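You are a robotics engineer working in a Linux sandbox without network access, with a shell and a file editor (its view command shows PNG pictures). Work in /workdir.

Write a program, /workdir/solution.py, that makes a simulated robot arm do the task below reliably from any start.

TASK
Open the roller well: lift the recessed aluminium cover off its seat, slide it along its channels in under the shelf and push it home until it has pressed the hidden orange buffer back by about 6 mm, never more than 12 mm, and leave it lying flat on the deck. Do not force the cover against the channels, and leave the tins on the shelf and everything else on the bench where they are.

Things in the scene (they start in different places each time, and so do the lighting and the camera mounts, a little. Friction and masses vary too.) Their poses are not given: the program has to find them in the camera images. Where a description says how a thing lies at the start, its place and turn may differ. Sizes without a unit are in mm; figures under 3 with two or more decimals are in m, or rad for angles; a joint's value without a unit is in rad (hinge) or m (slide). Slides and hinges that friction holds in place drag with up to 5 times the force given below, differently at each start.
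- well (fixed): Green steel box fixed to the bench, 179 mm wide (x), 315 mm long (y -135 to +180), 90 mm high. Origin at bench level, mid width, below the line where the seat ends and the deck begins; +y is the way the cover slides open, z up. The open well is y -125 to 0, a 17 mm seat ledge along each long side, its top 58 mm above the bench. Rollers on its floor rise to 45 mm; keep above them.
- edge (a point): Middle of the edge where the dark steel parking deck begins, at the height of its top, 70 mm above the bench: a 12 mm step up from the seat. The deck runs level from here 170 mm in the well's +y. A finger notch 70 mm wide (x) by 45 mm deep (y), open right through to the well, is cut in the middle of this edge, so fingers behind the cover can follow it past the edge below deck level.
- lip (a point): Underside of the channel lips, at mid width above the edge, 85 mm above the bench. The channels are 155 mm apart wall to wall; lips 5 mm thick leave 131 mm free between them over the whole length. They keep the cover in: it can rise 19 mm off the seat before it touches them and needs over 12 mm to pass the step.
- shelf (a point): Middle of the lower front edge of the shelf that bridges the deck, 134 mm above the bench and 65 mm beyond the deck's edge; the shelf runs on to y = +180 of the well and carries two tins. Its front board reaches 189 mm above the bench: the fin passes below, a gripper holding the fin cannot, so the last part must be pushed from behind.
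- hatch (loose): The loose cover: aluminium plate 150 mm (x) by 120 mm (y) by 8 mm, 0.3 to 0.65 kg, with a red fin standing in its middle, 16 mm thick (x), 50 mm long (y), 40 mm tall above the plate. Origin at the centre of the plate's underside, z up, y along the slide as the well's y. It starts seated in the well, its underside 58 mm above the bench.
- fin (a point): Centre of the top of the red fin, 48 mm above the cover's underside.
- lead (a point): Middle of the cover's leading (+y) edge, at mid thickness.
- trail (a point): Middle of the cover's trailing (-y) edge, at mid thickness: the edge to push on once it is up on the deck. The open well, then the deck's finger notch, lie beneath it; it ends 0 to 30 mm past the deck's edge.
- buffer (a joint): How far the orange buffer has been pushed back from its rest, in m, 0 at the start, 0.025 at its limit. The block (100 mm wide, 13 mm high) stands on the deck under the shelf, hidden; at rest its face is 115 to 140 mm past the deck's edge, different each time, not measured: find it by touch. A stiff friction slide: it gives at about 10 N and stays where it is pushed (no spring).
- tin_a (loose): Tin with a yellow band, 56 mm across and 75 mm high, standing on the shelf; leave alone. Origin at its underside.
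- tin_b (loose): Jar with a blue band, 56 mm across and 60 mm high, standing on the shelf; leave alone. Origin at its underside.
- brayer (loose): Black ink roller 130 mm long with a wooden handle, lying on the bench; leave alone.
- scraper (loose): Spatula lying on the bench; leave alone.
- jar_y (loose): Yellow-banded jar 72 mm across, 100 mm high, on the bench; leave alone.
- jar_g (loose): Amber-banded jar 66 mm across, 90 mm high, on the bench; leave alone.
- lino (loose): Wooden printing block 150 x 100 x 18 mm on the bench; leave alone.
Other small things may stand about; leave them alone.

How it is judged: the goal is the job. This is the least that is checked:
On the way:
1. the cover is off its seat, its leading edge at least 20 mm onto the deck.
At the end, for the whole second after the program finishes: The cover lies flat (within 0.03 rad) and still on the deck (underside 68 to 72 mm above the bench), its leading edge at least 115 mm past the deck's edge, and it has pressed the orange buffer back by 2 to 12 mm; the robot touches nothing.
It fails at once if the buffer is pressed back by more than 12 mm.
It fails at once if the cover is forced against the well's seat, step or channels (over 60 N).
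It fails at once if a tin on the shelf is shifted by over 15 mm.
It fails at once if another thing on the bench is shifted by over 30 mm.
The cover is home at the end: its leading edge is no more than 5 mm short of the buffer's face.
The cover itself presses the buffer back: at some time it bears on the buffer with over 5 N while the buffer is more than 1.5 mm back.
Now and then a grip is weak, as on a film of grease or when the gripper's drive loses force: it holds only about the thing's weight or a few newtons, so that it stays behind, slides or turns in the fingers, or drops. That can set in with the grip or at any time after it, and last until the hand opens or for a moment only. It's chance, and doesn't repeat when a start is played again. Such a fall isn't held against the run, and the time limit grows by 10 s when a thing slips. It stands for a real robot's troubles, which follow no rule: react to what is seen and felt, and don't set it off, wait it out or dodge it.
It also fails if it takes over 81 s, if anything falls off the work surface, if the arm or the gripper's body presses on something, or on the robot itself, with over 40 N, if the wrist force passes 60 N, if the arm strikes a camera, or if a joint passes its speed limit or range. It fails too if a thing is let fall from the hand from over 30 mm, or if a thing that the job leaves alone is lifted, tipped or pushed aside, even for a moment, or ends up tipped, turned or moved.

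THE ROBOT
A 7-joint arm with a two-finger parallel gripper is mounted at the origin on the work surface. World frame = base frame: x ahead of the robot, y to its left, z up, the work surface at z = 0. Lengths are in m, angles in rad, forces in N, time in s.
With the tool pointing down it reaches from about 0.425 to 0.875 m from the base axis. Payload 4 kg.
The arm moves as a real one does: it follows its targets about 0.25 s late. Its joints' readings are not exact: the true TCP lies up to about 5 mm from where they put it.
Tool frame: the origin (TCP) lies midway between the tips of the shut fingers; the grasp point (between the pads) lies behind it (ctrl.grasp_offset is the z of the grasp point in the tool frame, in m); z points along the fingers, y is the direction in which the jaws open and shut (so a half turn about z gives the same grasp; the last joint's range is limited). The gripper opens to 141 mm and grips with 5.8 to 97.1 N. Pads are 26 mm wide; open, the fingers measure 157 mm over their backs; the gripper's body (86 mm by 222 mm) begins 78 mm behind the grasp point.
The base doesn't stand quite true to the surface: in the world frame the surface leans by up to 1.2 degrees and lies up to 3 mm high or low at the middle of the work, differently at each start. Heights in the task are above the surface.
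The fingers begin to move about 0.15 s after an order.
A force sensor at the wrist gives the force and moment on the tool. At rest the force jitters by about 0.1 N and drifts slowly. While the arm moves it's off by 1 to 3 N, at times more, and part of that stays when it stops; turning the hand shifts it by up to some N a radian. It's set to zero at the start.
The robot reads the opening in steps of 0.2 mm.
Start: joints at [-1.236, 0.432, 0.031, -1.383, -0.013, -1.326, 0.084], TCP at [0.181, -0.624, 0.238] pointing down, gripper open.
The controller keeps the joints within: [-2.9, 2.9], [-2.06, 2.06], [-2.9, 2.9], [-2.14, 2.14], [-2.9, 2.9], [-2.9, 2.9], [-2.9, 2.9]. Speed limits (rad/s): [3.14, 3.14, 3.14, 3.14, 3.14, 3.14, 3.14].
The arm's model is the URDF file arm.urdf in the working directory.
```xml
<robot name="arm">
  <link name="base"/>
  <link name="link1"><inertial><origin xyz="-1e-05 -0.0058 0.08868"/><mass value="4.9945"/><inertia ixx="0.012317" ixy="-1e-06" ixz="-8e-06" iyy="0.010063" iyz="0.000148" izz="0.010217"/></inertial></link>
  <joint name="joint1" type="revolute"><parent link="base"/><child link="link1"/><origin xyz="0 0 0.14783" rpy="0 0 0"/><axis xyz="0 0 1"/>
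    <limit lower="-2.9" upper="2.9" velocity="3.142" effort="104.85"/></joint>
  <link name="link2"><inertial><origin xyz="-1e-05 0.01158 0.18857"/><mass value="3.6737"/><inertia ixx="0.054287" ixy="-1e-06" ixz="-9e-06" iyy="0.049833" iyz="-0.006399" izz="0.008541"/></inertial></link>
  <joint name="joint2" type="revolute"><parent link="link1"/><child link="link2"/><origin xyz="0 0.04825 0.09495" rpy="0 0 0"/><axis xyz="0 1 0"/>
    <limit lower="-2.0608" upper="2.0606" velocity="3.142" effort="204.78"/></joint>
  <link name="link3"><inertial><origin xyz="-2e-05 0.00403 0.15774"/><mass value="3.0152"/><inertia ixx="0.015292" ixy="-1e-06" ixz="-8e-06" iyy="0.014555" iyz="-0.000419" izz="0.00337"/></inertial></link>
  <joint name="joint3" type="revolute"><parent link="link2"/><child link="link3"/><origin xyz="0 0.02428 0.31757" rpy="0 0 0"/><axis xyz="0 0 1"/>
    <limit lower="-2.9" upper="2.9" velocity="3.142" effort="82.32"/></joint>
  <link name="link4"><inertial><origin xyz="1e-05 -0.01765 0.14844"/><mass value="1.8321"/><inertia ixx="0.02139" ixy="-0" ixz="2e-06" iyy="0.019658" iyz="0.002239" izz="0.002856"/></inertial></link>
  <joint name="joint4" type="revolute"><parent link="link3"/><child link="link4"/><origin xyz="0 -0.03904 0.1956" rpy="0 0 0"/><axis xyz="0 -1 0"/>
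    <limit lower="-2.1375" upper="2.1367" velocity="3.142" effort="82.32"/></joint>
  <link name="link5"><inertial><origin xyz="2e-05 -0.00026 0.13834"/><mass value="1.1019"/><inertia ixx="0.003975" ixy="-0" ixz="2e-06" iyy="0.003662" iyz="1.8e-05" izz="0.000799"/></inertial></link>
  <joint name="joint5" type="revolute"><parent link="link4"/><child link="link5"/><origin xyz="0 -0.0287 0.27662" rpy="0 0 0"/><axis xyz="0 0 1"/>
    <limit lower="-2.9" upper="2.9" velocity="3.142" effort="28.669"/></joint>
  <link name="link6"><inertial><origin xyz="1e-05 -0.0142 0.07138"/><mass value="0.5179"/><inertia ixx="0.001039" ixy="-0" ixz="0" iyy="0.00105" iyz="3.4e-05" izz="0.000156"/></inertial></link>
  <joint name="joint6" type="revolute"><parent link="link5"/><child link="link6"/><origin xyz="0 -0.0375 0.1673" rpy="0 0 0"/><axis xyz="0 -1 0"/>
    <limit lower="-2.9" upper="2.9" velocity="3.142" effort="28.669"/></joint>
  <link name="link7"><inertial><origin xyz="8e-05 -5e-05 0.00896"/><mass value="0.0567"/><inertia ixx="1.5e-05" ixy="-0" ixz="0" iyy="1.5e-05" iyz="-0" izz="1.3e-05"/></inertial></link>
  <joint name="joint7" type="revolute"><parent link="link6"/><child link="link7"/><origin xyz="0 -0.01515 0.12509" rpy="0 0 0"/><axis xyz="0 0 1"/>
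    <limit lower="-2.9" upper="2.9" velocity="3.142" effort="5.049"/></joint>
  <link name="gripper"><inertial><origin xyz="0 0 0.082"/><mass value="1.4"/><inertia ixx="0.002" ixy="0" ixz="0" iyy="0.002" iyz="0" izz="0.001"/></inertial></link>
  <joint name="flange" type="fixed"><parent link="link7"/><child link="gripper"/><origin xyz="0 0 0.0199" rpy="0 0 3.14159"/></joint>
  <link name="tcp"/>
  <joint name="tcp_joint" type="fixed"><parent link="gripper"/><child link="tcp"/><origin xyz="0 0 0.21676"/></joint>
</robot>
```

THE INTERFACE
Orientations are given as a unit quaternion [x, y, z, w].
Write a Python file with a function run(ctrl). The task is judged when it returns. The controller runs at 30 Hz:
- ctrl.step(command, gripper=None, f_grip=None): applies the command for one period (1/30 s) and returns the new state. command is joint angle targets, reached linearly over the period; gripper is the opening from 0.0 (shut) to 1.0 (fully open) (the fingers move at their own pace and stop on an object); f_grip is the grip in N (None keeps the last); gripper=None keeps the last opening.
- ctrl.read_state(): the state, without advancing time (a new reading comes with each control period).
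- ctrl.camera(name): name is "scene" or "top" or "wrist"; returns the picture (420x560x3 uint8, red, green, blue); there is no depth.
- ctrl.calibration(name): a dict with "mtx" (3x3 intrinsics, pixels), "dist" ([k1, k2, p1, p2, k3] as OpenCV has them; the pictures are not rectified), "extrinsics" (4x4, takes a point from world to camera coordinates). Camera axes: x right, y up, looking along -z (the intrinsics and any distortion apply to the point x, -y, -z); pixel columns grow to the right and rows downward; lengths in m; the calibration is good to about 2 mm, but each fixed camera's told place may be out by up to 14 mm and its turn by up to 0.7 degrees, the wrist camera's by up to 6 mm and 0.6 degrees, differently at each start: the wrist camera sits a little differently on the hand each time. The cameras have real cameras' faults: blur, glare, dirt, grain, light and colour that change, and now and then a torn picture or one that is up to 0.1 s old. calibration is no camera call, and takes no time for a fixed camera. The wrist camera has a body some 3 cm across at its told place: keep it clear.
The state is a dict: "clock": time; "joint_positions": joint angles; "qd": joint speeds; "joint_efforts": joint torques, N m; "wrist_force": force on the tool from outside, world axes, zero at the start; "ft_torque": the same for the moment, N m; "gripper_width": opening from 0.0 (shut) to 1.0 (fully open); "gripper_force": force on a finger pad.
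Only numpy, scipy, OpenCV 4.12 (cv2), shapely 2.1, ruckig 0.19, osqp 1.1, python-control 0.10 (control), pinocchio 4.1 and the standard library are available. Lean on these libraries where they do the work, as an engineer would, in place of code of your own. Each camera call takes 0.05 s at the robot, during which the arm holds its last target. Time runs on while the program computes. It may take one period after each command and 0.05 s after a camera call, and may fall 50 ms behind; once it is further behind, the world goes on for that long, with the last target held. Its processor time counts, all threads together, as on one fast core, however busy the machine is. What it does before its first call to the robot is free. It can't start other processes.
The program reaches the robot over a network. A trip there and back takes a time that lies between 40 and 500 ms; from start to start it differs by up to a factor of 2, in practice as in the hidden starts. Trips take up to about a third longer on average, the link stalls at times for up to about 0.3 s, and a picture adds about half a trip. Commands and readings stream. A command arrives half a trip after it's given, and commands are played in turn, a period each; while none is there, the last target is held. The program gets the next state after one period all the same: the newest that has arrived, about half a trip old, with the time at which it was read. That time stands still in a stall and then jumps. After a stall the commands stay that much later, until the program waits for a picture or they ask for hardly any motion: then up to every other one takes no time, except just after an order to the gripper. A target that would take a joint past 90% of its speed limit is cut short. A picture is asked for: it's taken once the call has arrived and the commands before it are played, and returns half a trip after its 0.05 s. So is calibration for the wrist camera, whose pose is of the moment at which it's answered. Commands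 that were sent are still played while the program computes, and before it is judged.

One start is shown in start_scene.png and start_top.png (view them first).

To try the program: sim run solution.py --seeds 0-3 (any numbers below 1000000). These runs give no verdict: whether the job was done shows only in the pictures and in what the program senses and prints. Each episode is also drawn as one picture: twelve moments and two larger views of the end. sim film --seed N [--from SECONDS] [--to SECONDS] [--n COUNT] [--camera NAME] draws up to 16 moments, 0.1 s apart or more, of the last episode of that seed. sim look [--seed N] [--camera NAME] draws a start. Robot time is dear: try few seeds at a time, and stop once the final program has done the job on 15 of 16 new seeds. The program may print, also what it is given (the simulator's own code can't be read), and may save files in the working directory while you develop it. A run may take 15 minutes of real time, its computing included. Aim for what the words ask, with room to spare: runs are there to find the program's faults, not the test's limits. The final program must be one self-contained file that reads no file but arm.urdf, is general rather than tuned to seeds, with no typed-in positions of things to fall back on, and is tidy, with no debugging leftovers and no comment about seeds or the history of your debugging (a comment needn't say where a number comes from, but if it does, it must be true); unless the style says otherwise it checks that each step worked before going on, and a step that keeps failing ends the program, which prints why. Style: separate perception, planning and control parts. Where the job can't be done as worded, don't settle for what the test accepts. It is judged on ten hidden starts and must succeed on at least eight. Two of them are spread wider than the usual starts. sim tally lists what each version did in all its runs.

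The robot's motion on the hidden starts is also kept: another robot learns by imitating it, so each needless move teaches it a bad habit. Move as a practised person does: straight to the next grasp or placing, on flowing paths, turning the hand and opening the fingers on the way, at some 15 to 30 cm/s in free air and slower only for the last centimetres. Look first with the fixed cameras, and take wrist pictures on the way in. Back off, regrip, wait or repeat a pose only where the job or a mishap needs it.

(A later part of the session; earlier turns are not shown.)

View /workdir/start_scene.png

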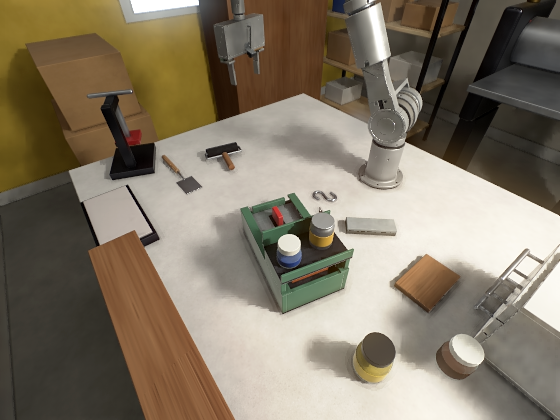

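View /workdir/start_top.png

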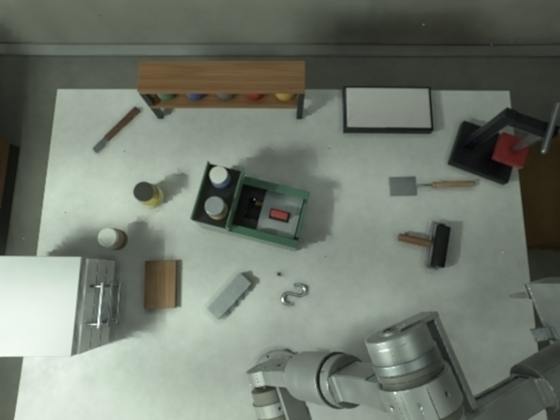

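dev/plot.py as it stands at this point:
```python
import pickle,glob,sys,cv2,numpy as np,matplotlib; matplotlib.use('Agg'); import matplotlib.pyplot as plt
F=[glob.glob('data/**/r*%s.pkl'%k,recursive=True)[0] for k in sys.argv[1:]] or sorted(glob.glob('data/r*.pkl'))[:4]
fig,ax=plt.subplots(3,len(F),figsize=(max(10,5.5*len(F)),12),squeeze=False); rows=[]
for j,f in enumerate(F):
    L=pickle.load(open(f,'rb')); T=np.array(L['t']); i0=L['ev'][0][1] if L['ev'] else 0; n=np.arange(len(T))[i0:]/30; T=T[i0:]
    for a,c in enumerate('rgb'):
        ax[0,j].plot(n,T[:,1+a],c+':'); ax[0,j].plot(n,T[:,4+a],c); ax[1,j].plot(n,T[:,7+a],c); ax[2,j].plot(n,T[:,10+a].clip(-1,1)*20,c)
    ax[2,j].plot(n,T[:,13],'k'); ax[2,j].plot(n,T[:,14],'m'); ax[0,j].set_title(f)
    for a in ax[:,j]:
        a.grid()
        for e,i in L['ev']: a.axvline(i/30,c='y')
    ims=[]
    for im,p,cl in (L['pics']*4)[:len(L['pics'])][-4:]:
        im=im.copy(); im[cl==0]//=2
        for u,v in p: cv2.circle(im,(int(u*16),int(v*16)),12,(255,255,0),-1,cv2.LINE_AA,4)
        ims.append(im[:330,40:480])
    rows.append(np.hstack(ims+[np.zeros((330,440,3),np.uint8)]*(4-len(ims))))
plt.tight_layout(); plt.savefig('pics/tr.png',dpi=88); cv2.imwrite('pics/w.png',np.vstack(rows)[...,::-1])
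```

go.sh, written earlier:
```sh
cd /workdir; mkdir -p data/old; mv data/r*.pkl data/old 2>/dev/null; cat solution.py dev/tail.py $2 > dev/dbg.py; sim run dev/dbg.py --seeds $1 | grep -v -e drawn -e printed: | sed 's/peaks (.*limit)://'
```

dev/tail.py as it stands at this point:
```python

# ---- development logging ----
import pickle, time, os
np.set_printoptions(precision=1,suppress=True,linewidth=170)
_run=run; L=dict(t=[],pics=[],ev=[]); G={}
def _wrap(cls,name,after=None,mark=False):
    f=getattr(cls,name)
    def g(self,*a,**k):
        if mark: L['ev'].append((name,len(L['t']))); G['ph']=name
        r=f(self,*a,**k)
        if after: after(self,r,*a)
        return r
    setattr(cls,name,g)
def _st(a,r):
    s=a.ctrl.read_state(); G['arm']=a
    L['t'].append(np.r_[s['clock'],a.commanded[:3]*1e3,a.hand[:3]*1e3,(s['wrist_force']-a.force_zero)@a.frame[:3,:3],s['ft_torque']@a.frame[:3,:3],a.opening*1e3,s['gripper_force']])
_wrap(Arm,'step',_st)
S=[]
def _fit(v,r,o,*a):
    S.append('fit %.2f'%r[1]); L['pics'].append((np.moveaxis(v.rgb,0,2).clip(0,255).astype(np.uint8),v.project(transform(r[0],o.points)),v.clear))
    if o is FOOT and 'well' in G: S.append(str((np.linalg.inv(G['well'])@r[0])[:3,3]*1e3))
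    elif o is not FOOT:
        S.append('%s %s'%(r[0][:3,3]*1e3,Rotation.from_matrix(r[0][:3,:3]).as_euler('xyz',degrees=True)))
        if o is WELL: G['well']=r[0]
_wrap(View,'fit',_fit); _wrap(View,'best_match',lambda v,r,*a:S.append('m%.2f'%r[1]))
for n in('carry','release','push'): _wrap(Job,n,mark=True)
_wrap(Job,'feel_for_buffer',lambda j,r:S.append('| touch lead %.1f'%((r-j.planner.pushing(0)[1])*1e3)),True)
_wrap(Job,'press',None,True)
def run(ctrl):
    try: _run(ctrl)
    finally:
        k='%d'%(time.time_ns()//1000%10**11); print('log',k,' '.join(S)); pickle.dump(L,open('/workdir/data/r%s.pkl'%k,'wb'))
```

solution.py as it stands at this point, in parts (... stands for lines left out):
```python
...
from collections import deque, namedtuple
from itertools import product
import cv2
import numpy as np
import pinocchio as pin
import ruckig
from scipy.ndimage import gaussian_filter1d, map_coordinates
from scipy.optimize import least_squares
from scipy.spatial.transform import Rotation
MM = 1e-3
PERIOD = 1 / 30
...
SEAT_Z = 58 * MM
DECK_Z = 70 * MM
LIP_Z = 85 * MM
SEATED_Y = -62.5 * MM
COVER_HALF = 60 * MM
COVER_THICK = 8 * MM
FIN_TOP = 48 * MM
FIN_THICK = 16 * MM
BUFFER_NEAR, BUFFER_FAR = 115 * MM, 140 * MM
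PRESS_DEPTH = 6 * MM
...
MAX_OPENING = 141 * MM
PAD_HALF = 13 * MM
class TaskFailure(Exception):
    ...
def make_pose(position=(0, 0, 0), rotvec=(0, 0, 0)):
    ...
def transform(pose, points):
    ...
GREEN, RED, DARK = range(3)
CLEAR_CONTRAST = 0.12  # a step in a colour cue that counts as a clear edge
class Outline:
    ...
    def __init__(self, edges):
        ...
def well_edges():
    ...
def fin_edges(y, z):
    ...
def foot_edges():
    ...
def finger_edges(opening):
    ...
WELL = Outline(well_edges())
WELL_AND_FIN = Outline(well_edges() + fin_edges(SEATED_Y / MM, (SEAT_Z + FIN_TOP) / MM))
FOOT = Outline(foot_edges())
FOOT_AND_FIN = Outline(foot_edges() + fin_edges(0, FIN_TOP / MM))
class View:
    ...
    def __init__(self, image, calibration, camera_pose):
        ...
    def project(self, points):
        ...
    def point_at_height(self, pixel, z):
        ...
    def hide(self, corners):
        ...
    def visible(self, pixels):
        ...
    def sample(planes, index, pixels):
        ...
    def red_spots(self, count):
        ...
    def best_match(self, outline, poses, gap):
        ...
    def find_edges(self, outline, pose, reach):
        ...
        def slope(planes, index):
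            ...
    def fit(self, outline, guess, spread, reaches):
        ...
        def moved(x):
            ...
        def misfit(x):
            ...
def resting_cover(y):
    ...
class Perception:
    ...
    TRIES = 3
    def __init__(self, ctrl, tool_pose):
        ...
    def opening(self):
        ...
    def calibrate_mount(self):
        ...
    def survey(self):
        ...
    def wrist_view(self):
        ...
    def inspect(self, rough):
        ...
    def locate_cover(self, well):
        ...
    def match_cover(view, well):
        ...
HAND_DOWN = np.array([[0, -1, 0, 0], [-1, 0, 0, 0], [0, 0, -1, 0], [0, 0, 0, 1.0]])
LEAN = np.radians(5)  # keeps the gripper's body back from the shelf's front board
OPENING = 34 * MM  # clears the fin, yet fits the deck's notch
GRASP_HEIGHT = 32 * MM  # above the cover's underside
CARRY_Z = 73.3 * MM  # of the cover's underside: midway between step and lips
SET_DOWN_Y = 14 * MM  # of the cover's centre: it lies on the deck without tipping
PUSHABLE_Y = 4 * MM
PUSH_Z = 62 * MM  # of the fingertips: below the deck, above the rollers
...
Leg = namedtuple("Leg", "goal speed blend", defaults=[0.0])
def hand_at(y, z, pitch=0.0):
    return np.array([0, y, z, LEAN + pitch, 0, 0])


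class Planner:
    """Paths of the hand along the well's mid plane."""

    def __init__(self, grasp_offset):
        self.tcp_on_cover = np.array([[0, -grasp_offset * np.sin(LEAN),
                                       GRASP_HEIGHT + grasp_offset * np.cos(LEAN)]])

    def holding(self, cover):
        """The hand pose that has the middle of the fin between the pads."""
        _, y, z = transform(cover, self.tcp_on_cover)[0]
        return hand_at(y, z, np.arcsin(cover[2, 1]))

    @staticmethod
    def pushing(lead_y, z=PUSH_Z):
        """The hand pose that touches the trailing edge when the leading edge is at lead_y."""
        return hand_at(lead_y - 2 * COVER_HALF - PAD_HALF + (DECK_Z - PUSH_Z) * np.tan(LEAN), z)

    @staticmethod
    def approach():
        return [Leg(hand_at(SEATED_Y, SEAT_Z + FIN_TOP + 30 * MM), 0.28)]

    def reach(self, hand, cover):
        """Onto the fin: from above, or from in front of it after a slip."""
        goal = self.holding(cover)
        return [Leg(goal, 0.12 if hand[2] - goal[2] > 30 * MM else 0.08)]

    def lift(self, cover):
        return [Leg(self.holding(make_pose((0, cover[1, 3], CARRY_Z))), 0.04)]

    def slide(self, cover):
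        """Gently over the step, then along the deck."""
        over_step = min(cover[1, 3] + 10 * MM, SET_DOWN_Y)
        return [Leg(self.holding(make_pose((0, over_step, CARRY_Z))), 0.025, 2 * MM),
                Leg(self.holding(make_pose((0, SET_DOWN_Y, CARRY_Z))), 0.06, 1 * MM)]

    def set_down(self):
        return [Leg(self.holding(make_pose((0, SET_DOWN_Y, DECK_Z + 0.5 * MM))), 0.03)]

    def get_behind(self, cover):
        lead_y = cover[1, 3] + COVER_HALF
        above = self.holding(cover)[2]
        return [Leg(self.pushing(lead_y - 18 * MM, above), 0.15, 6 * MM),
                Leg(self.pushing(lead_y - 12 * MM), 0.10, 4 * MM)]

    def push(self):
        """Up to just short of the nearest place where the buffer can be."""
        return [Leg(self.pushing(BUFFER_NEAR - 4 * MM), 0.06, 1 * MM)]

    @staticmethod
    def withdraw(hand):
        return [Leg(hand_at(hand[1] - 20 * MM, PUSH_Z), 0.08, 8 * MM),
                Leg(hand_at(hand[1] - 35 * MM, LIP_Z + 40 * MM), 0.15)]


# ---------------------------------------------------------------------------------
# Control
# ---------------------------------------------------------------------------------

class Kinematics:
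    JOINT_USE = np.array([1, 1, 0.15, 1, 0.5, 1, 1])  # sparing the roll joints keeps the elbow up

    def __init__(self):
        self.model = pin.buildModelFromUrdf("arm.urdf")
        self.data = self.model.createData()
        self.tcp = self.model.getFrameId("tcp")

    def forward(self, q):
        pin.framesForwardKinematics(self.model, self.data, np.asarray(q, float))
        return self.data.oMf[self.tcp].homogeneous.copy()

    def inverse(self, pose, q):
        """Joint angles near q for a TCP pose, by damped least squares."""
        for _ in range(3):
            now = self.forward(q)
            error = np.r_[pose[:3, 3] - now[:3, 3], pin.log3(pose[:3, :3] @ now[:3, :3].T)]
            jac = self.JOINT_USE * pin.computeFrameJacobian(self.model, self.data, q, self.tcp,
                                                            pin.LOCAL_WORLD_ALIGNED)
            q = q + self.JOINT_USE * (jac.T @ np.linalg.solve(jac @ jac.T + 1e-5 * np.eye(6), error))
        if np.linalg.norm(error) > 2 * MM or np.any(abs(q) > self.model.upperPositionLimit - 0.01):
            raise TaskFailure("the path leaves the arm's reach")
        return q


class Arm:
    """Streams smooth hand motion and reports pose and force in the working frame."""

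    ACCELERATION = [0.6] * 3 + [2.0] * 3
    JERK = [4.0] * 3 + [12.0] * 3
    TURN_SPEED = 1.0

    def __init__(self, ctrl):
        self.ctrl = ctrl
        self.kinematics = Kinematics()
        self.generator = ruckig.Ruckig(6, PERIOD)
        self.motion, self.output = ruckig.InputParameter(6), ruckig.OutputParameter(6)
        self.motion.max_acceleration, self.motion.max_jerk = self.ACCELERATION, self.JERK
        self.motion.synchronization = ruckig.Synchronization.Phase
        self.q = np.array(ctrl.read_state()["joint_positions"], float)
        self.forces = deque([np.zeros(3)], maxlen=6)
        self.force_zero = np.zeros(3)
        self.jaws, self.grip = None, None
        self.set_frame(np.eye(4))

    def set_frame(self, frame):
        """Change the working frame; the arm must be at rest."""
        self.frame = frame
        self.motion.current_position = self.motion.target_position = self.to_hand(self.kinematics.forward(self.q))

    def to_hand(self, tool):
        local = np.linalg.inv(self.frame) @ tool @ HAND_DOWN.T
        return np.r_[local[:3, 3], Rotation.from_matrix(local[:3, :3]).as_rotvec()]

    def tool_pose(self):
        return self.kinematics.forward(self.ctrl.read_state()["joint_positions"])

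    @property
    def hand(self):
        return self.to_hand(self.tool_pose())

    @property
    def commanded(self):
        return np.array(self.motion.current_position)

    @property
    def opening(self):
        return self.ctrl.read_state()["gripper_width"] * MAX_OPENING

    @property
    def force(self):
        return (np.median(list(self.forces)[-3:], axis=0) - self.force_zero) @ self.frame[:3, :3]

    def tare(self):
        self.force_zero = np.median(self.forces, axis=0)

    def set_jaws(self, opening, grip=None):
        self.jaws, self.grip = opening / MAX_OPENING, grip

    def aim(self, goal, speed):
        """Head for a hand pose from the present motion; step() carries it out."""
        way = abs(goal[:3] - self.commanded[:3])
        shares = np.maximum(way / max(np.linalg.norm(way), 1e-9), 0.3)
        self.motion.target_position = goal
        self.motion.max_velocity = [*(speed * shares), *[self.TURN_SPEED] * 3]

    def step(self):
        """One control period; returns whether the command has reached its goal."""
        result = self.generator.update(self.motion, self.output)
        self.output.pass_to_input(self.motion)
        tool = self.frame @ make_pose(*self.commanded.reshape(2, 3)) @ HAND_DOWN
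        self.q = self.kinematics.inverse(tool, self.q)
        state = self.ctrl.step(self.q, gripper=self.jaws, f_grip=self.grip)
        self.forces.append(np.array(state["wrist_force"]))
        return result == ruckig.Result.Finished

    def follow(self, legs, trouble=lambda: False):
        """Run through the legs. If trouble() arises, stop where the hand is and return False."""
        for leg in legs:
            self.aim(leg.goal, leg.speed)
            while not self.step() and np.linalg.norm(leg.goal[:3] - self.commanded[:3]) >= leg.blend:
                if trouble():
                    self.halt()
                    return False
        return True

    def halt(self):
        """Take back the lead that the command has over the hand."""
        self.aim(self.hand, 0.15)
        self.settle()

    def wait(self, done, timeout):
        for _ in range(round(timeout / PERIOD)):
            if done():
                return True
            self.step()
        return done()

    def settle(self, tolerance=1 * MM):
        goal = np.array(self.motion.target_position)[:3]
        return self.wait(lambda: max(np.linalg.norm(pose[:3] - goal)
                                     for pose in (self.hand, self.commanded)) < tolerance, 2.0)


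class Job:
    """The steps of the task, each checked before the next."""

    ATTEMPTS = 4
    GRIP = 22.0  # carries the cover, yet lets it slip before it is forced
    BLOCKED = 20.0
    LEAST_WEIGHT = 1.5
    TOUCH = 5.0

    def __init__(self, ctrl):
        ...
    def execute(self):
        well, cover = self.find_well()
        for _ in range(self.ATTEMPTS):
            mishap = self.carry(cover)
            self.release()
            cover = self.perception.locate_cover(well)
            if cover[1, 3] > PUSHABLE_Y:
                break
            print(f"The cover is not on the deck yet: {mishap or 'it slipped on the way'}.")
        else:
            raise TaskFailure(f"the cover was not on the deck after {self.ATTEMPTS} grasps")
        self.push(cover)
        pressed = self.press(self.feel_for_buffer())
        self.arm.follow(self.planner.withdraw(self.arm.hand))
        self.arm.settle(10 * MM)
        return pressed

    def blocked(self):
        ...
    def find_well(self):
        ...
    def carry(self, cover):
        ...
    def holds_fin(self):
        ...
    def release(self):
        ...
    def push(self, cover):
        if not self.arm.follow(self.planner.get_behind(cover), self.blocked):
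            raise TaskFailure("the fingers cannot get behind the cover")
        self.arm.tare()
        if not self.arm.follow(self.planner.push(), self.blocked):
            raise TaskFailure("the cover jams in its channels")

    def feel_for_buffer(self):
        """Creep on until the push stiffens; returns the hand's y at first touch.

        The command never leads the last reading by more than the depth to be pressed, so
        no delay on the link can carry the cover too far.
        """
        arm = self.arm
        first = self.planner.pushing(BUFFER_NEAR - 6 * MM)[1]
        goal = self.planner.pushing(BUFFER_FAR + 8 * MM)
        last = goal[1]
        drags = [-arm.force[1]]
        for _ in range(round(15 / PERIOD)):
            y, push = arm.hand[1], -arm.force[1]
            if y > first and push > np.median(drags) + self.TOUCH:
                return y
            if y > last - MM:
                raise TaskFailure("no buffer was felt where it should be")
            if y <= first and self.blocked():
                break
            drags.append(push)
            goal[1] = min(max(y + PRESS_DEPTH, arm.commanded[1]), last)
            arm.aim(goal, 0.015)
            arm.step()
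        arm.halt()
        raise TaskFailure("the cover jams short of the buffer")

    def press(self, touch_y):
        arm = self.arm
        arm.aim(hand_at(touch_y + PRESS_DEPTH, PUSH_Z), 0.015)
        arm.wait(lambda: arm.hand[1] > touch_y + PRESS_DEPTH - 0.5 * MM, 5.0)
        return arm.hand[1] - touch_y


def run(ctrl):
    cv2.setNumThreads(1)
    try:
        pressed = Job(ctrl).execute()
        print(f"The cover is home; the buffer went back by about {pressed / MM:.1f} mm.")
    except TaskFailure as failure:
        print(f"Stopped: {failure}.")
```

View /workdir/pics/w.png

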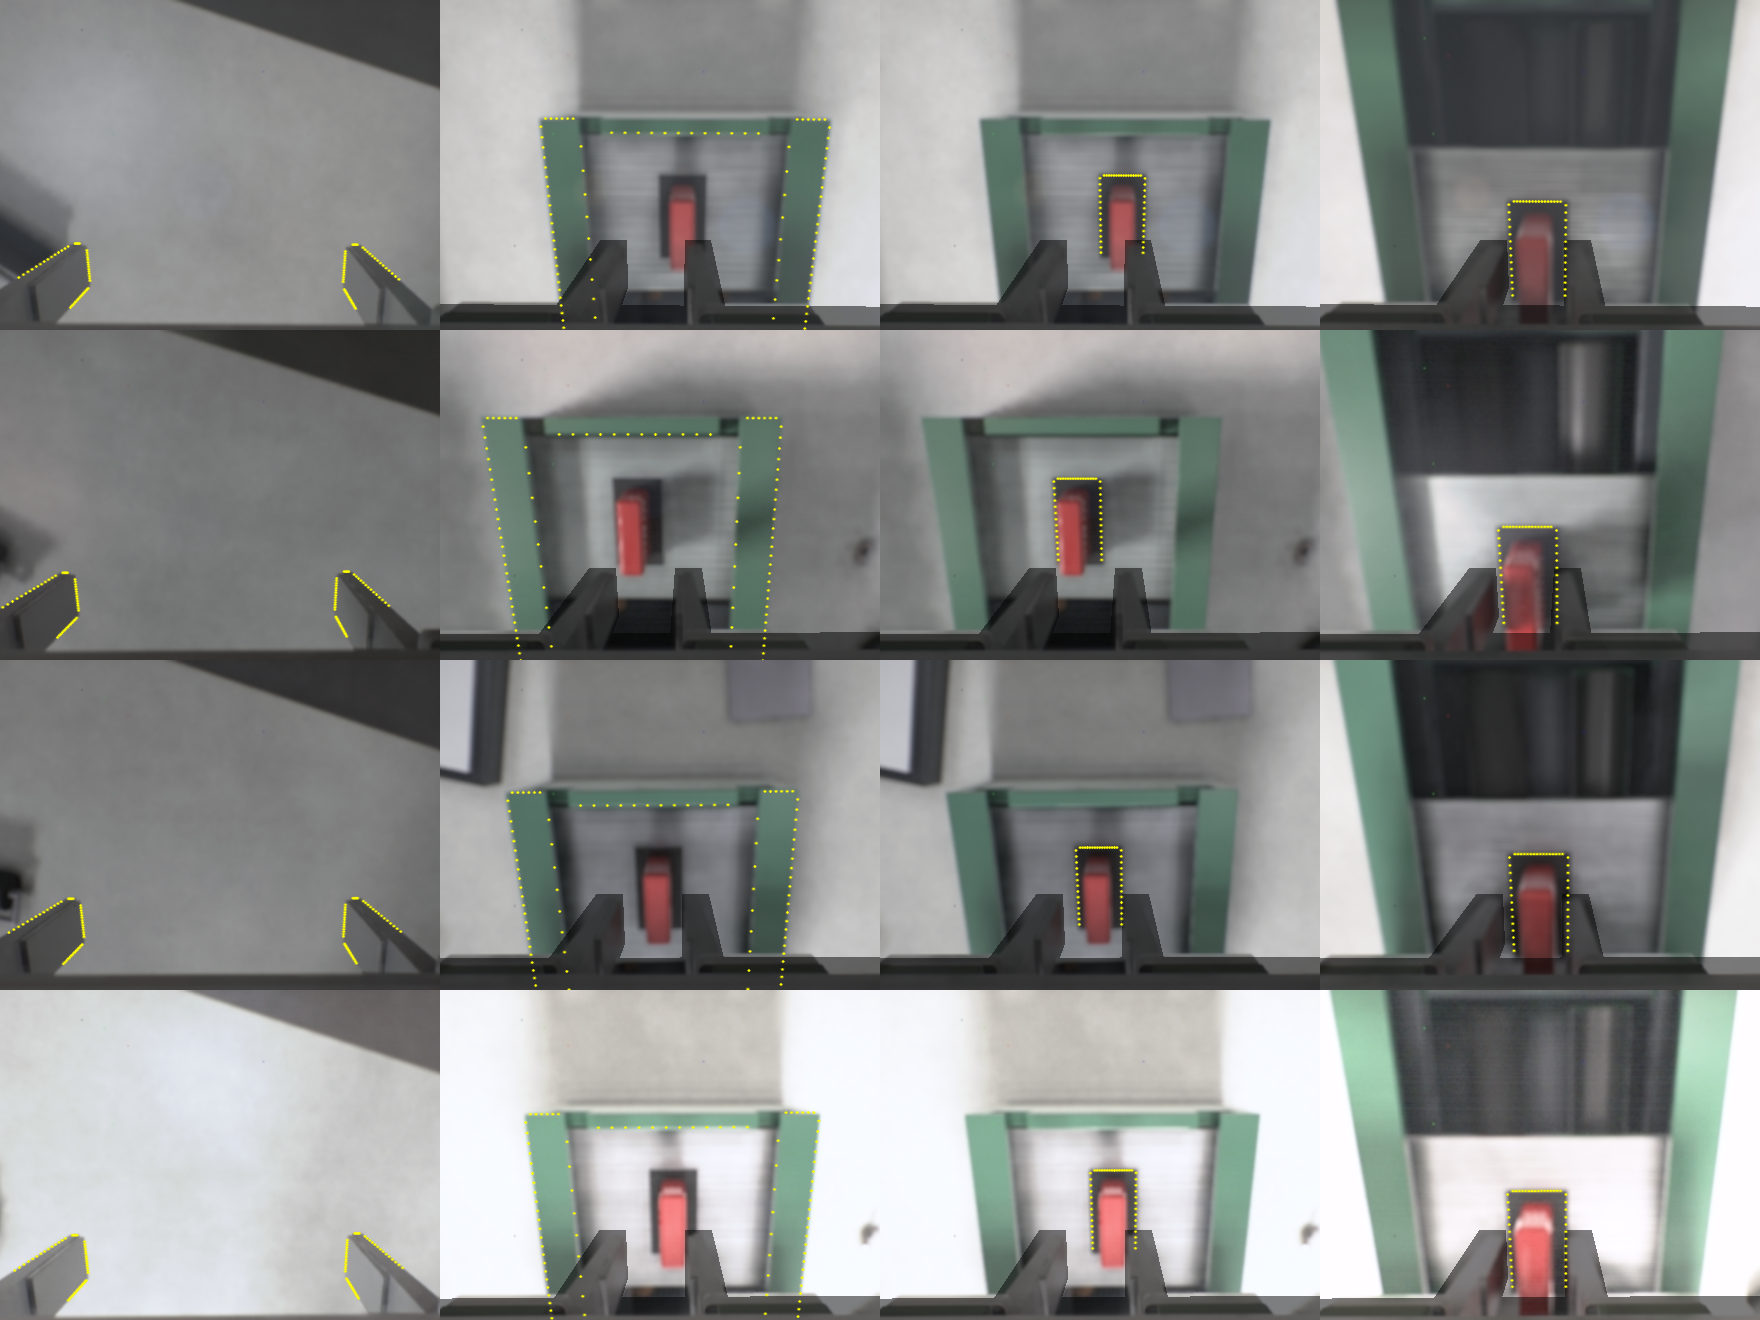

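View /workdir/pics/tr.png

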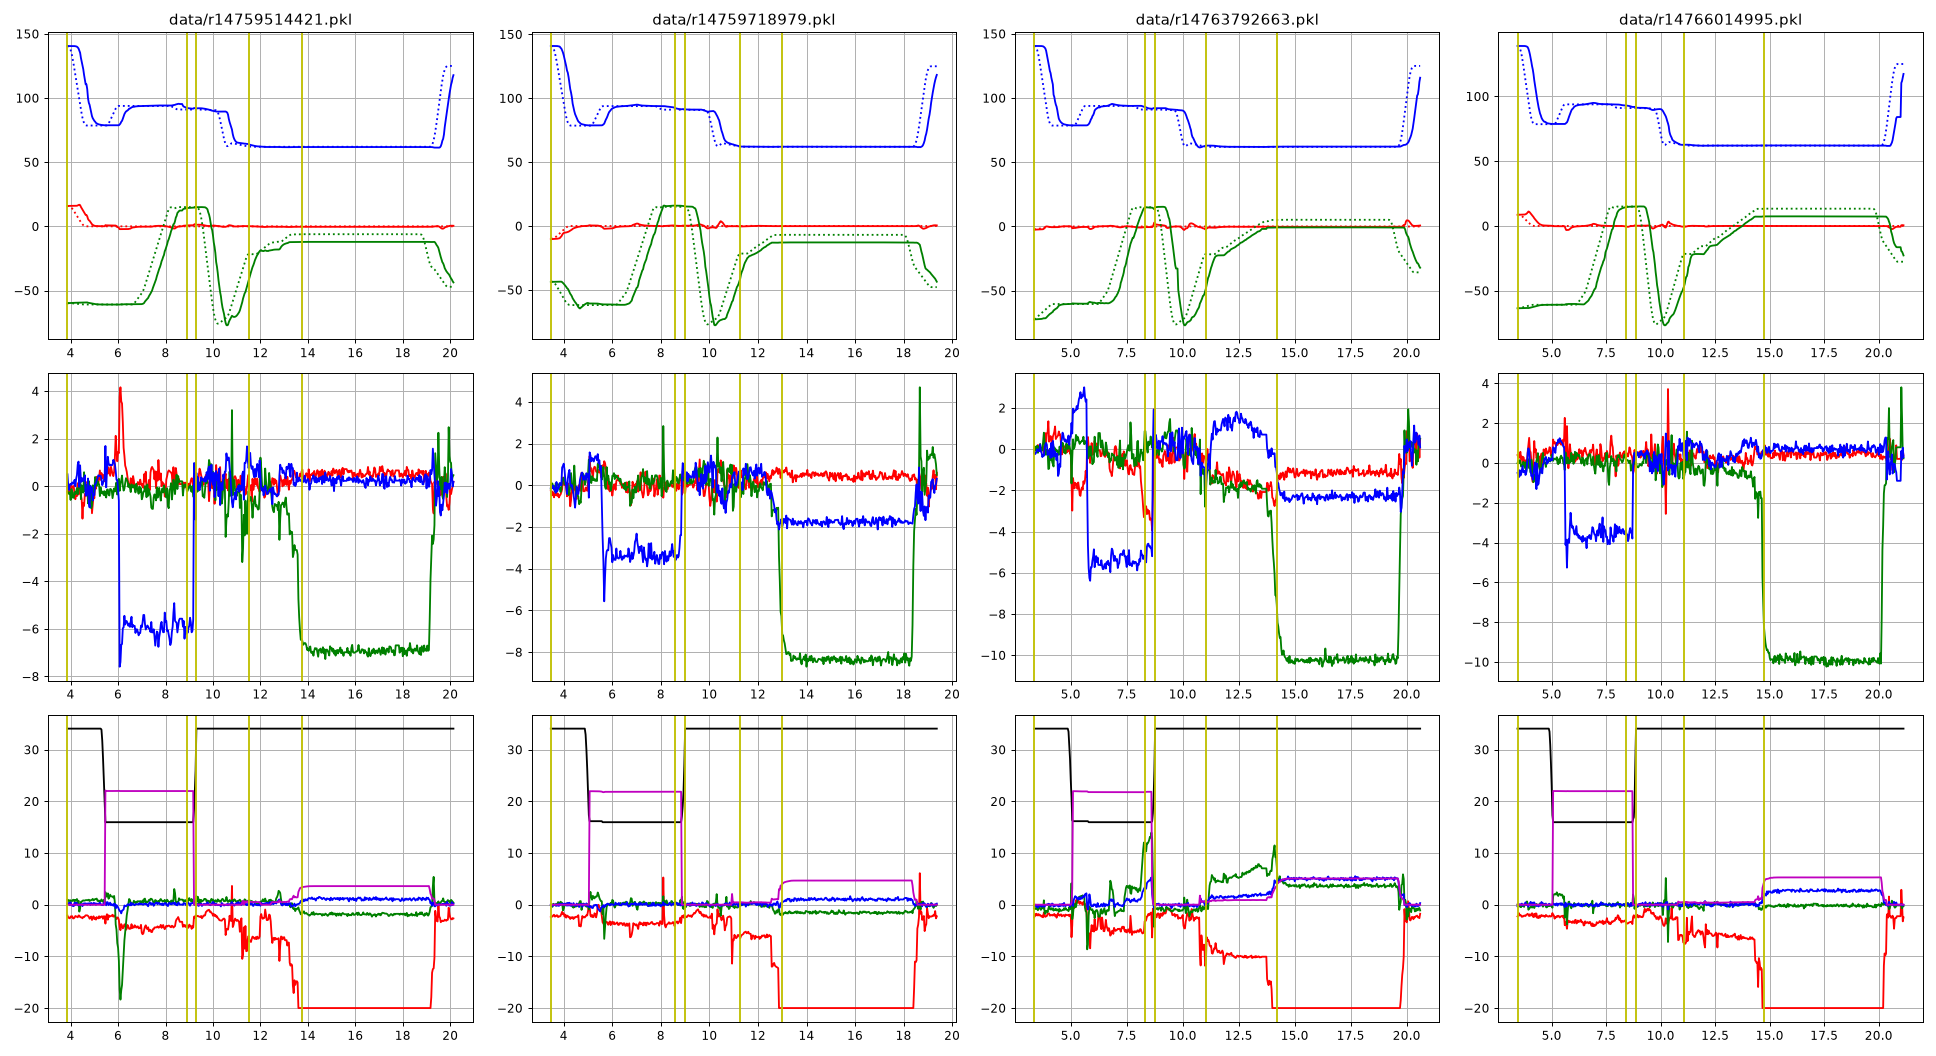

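```bash
cd /workdir; python3 - <<'E'
s=open('solution.py').read()
a=s.index("    def feel_for_buffer"); b=s.index("def run(ctrl)")
s=s[:a]+'''    def feel_for_buffer(self):
        """Creep on until the push stiffens; returns the hand's y at first touch.

        The command leads the last reading only by enough to load the buffer, so no delay
        on the link can carry the cover too far.
        """
        arm = self.arm
        first = self.planner.pushing(BUFFER_NEAR - 6 * MM)[1]
        last = self.planner.pushing(BUFFER_FAR + 8 * MM)[1]
        drags = []
        for _ in range(round(10 / PERIOD)):
            y, push = arm.hand[1], -arm.force[1]
            drags.append(np.clip(push, 0, self.MOST_DRAG))
            if y > first and push > np.median(drags) + self.TOUCH:
                return y
            if y > last:
                raise TaskFailure("no buffer was felt where it should be")
            arm.aim(hand_at(max(y + self.CREEP_LEAD, arm.commanded[1]), PUSH_Z), 0.02)
            arm.step()
        raise TaskFailure("the cover jams short of the buffer")

    def press(self, touch_y):
        """Press the buffer back; returns False if what was touched gave way freely.

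        The arm is springy, so the command must run well ahead before the buffer gives. The
        part of it that the readings do not yet show is kept within the travel still wanted.
        """
        arm = self.arm
        sent = deque((position[1] for position in arm.sent), maxlen=arm.lag + 2)
        for _ in range(round(15 / PERIOD)):
            wanted = touch_y + PRESS_DEPTH - arm.hand[1]
            if wanted < 0.5 * MM or np.linalg.norm(arm.force) > self.MOST_PUSH:
                break
            if -arm.force[1] < self.MOST_DRAG:
                return False
            if arm.fresh:
                arm.aim(hand_at(max(sent[0] + wanted, arm.commanded[1]), PUSH_Z), 0.015)
                sent.append(arm.commanded[1])
            arm.step()
        return True

    def push_home(self):
        """Find and press the buffer, then draw back; returns how far it was pressed."""
        arm = self.arm
        for _ in range(self.ATTEMPTS):
            touch_y = self.feel_for_buffer()
            if self.press(touch_y):
                break
        else:
            raise TaskFailure("the buffer could not be told from the drag of the channels")
        pressed = arm.hand[1] - touch_y
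        arm.follow(self.planner.withdraw(arm.hand))
        arm.settle(10 * MM)
        if pressed < PRESS_DEPTH / 2:
            raise TaskFailure(f"the buffer gave only {pressed / MM:.1f} mm under a safe push")
        return pressed


'''+s[b:]
s=s.replace('''        pressed = self.press(self.feel_for_buffer())
        self.arm.follow(self.planner.withdraw(self.arm.hand))
        self.arm.settle(10 * MM)
        return pressed
''','''        return self.push_home()
''')
s=s.replace('''    TOUCH = 5.0
''','''    MOST_DRAG = 3.0
    TOUCH = 4.5
    MOST_PUSH = 55.0
    CREEP_LEAD = 10 * MM
''')
s=s.replace('''        self.force_zero = np.zeros(3)
        self.jaws''','''        self.force_zero = np.zeros(3)
        self.sent = deque(maxlen=45)  # the latest commanded TCP positions
        self.lags = []
        self.fresh = True  # whether the last step brought a new reading
        self.jaws''')
s=s.replace('''        state = self.ctrl.step(self.q, gripper=self.jaws, f_grip=self.grip)
        self.forces.append(np.array(state["wrist_force"]))
''','''        clock = self.ctrl.read_state()["clock"]
        state = self.ctrl.step(self.q, gripper=self.jaws, f_grip=self.grip)
        self.fresh = state["clock"] > clock
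        if self.fresh:
            self.forces.append(np.array(state["wrist_force"]))
        self.sent.append(self.commanded[:3])
        if np.linalg.norm(self.motion.current_velocity[:3]) > 0.2:
            self.lags.append(len(self.sent) - np.linalg.norm(self.sent - self.hand[:3], axis=1).argmin())
''')
s=s.replace('''    def tare(self):''','''    @property
    def lag(self):
        """Periods by which the readings trail the commands, as seen in fast motion."""
        return round(np.median(self.lags))

    def tare(self):''')
s=s.replace("DECK_Z + 0.5 * MM))), 0.03)","DECK_Z - 1.5 * MM))), 0.03)").replace("BUFFER_NEAR - 4 * MM), 0.06, 1 * MM","BUFFER_NEAR), 0.06, 1 * MM").replace("Up to just short of the nearest","Up to the nearest")
s=s.replace('''    try:
        pressed = Job(ctrl).execute()''','''    job = Job(ctrl)
    try:
        pressed = job.execute()''').replace('''        print(f"Stopped: {failure}.")''','''        print(f"Stopped: {failure}.")
        job.arm.halt()''')
open('solution.py','w').write(s)
t=open('dev/tail.py').read()
t=t.replace("(r-j.planner.pushing(0)[1])*1e3)),True)","(r-j.planner.pushing(0)[1])*1e3)) or G.update(ty=r*1e3),True)")
t=t.replace("    finally:\n","    finally:\n        if 'ty' in G: T=np.array(L['t'])[L['ev'][-1][1]:]; S.append('TRAVEL %.1f lag %d'%(T[:,5].max()-G['ty'],G['arm'].lag))\n")
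t=t.replace("s['gripper_force']])","s['gripper_force'],np.degrees(a.hand[3:])])")
open('dev/tail.py','w').write(t)
E
cat > dev/meas.py <<'E'
# independent measure: cover against the well in one wrist picture, at first touch and after the press
def _m(j,tag):
    v=j.perception.wrist_view(); w0=G['well']
    w,sh=_rawfit(v,WELL,w0,[3*MM,5*MM,3*MM,.003,.003,.01],(14,8,4,3))
    c=resting_cover(G['ty']*MM+72*MM+(6*MM if tag=='end' else 0)); O=Outline([((45,-60,8),(-45,-60,8),(0,-1,0),DARK,40)])
    r=[(np.linalg.inv(x)@_rawfit(v,O,x@c,[1e-5,10*MM,1e-5,1e-5,1e-5,.02],(14,5,3))[0])[1,3]*1e3+60 for x in (w0,w)]
    L['pics'].append((np.moveaxis(v.rgb,0,2).clip(0,255).astype(np.uint8),v.project(transform(w,WELL.points)),v.clear))
    S.append('<%s lead fk %.1f vis %.1f>'%(tag,*r))
_rawfit=[c.cell_contents for c in View.fit.__closure__ if getattr(c.cell_contents,'__name__','')=='fit'][0]
def _t(j,r):
    a=j.arm; h=hand_at(r,PUSH_Z); a.follow(j.planner.withdraw(h)); a.wait(lambda:False,1.2); _m(j,'touch')
    a.follow([Leg(hand_at(r-.02,PUSH_Z),.1),Leg(hand_at(r+.008,PUSH_Z),.02)]); a.wait(lambda:False,.6)
_wrap(Job,'feel_for_buffer',_t)
def _e(j,r): j.arm.wait(lambda:False,1.0); _m(j,'end')
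_wrap(Job,'push_home',_e)
E
bash dev/go.sh 0-3 dev/meas.py; python3 dev/plot.py
```

View /workdir/pics/tr.png

```text
seed 0: stopped at 29.42 s: the arm or the gripper's body pressed on something with over 40 N (gripper body/arm wrist3 on well_c16) (29.42 s, 0.05 s of it while the program computed)
   {'wrist_N': 40.0, 'joint_speed': 0.2}
    log 15002687229 m0.37 m0.33 m0.70 fit 1.00 [-3.2  1.4 -1.7] [ 0.1  0.  -0.4] m0.62 fit 0.78 [484.2  41.8  -2.7] [ 0.2 -0.1  4.4] m0.84 fit 1.00 [  0.5 -61.8  58.1] m0.83 fit 0.89 [-0.8 13.3 70.1] | touch lead 139.7 <touch lead fk 139.4 vis 139.4> TRAVEL 5.0 lag 13
seed 1: ran (24.52 s, 0.05 s of it while the program computed)
   {'wrist_N': 13.63, 'joint_speed': 0.21}
    The cover is home; the buffer went back by about 5.5 mm.
    log 14989440948 m0.52 m0.45 m0.70 fit 1.00 [-2.4 -4.2 -0.7] [ 0.  -0.  -0.3] m0.57 fit 0.85 [502.7  29.5  -4.9] [ 0.   0.1 -0.3] m0.74 fit 0.73 [  1.3 -62.9  58.1] m0.76 fit 0.77 [ 0.3 13.3 70. ] | touch lead 119.5 <touch lead fk 119.2 vis 119.2> <end lead fk 125.2 vis 125.2> TRAVEL 6.1 lag 12
seed 2: ran (27.41 s, 0.11 s of it while the program computed)
   {'wrist_N': 14.09, 'joint_speed': 0.19}
    The cover is home; the buffer went back by about 5.6 mm.
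    log 14993899093 m0.49 m0.45 m0.56 fit 0.88 [-4.3  1.6  1.4] [-0.1  0.   0.2] m0.57 fit 0.84 [615.4 102.2  -4.4] [ 0.1 -0.   3. ] m0.80 fit 1.00 [  1.8 -61.9  58.1] m0.76 fit 0.66 [ 1.7 13.6 70. ] | touch lead 120.1 <touch lead fk 119.8 vis 119.8> <end lead fk 125.8 vis 125.8> TRAVEL 6.1 lag 12
seed 3: ran (28.17 s, 0.1 s of it while the program computed)
   {'wrist_N': 13.18, 'joint_speed': 0.15}
    The cover is home; the buffer went back by about 5.5 mm.
    log 14996567603 m0.50 m0.41 m0.72 fit 1.00 [ 0.3 -0.1 -2.5] [ 0.1 -0.  -0.1] m0.60 fit 0.75 [ 631.9 -106.9   -4.4] [ 0.1  0.1 12.1] m0.81 fit 0.86 [ -1.2 -61.4  58. ] m0.82 fit 0.91 [ 0.7 13.1 70. ] | touch lead 131.5 <touch lead fk 131.2 vis 131.2> <end lead fk 137.2 vis 137.2> TRAVEL 6.1 lag 14
4 run
```

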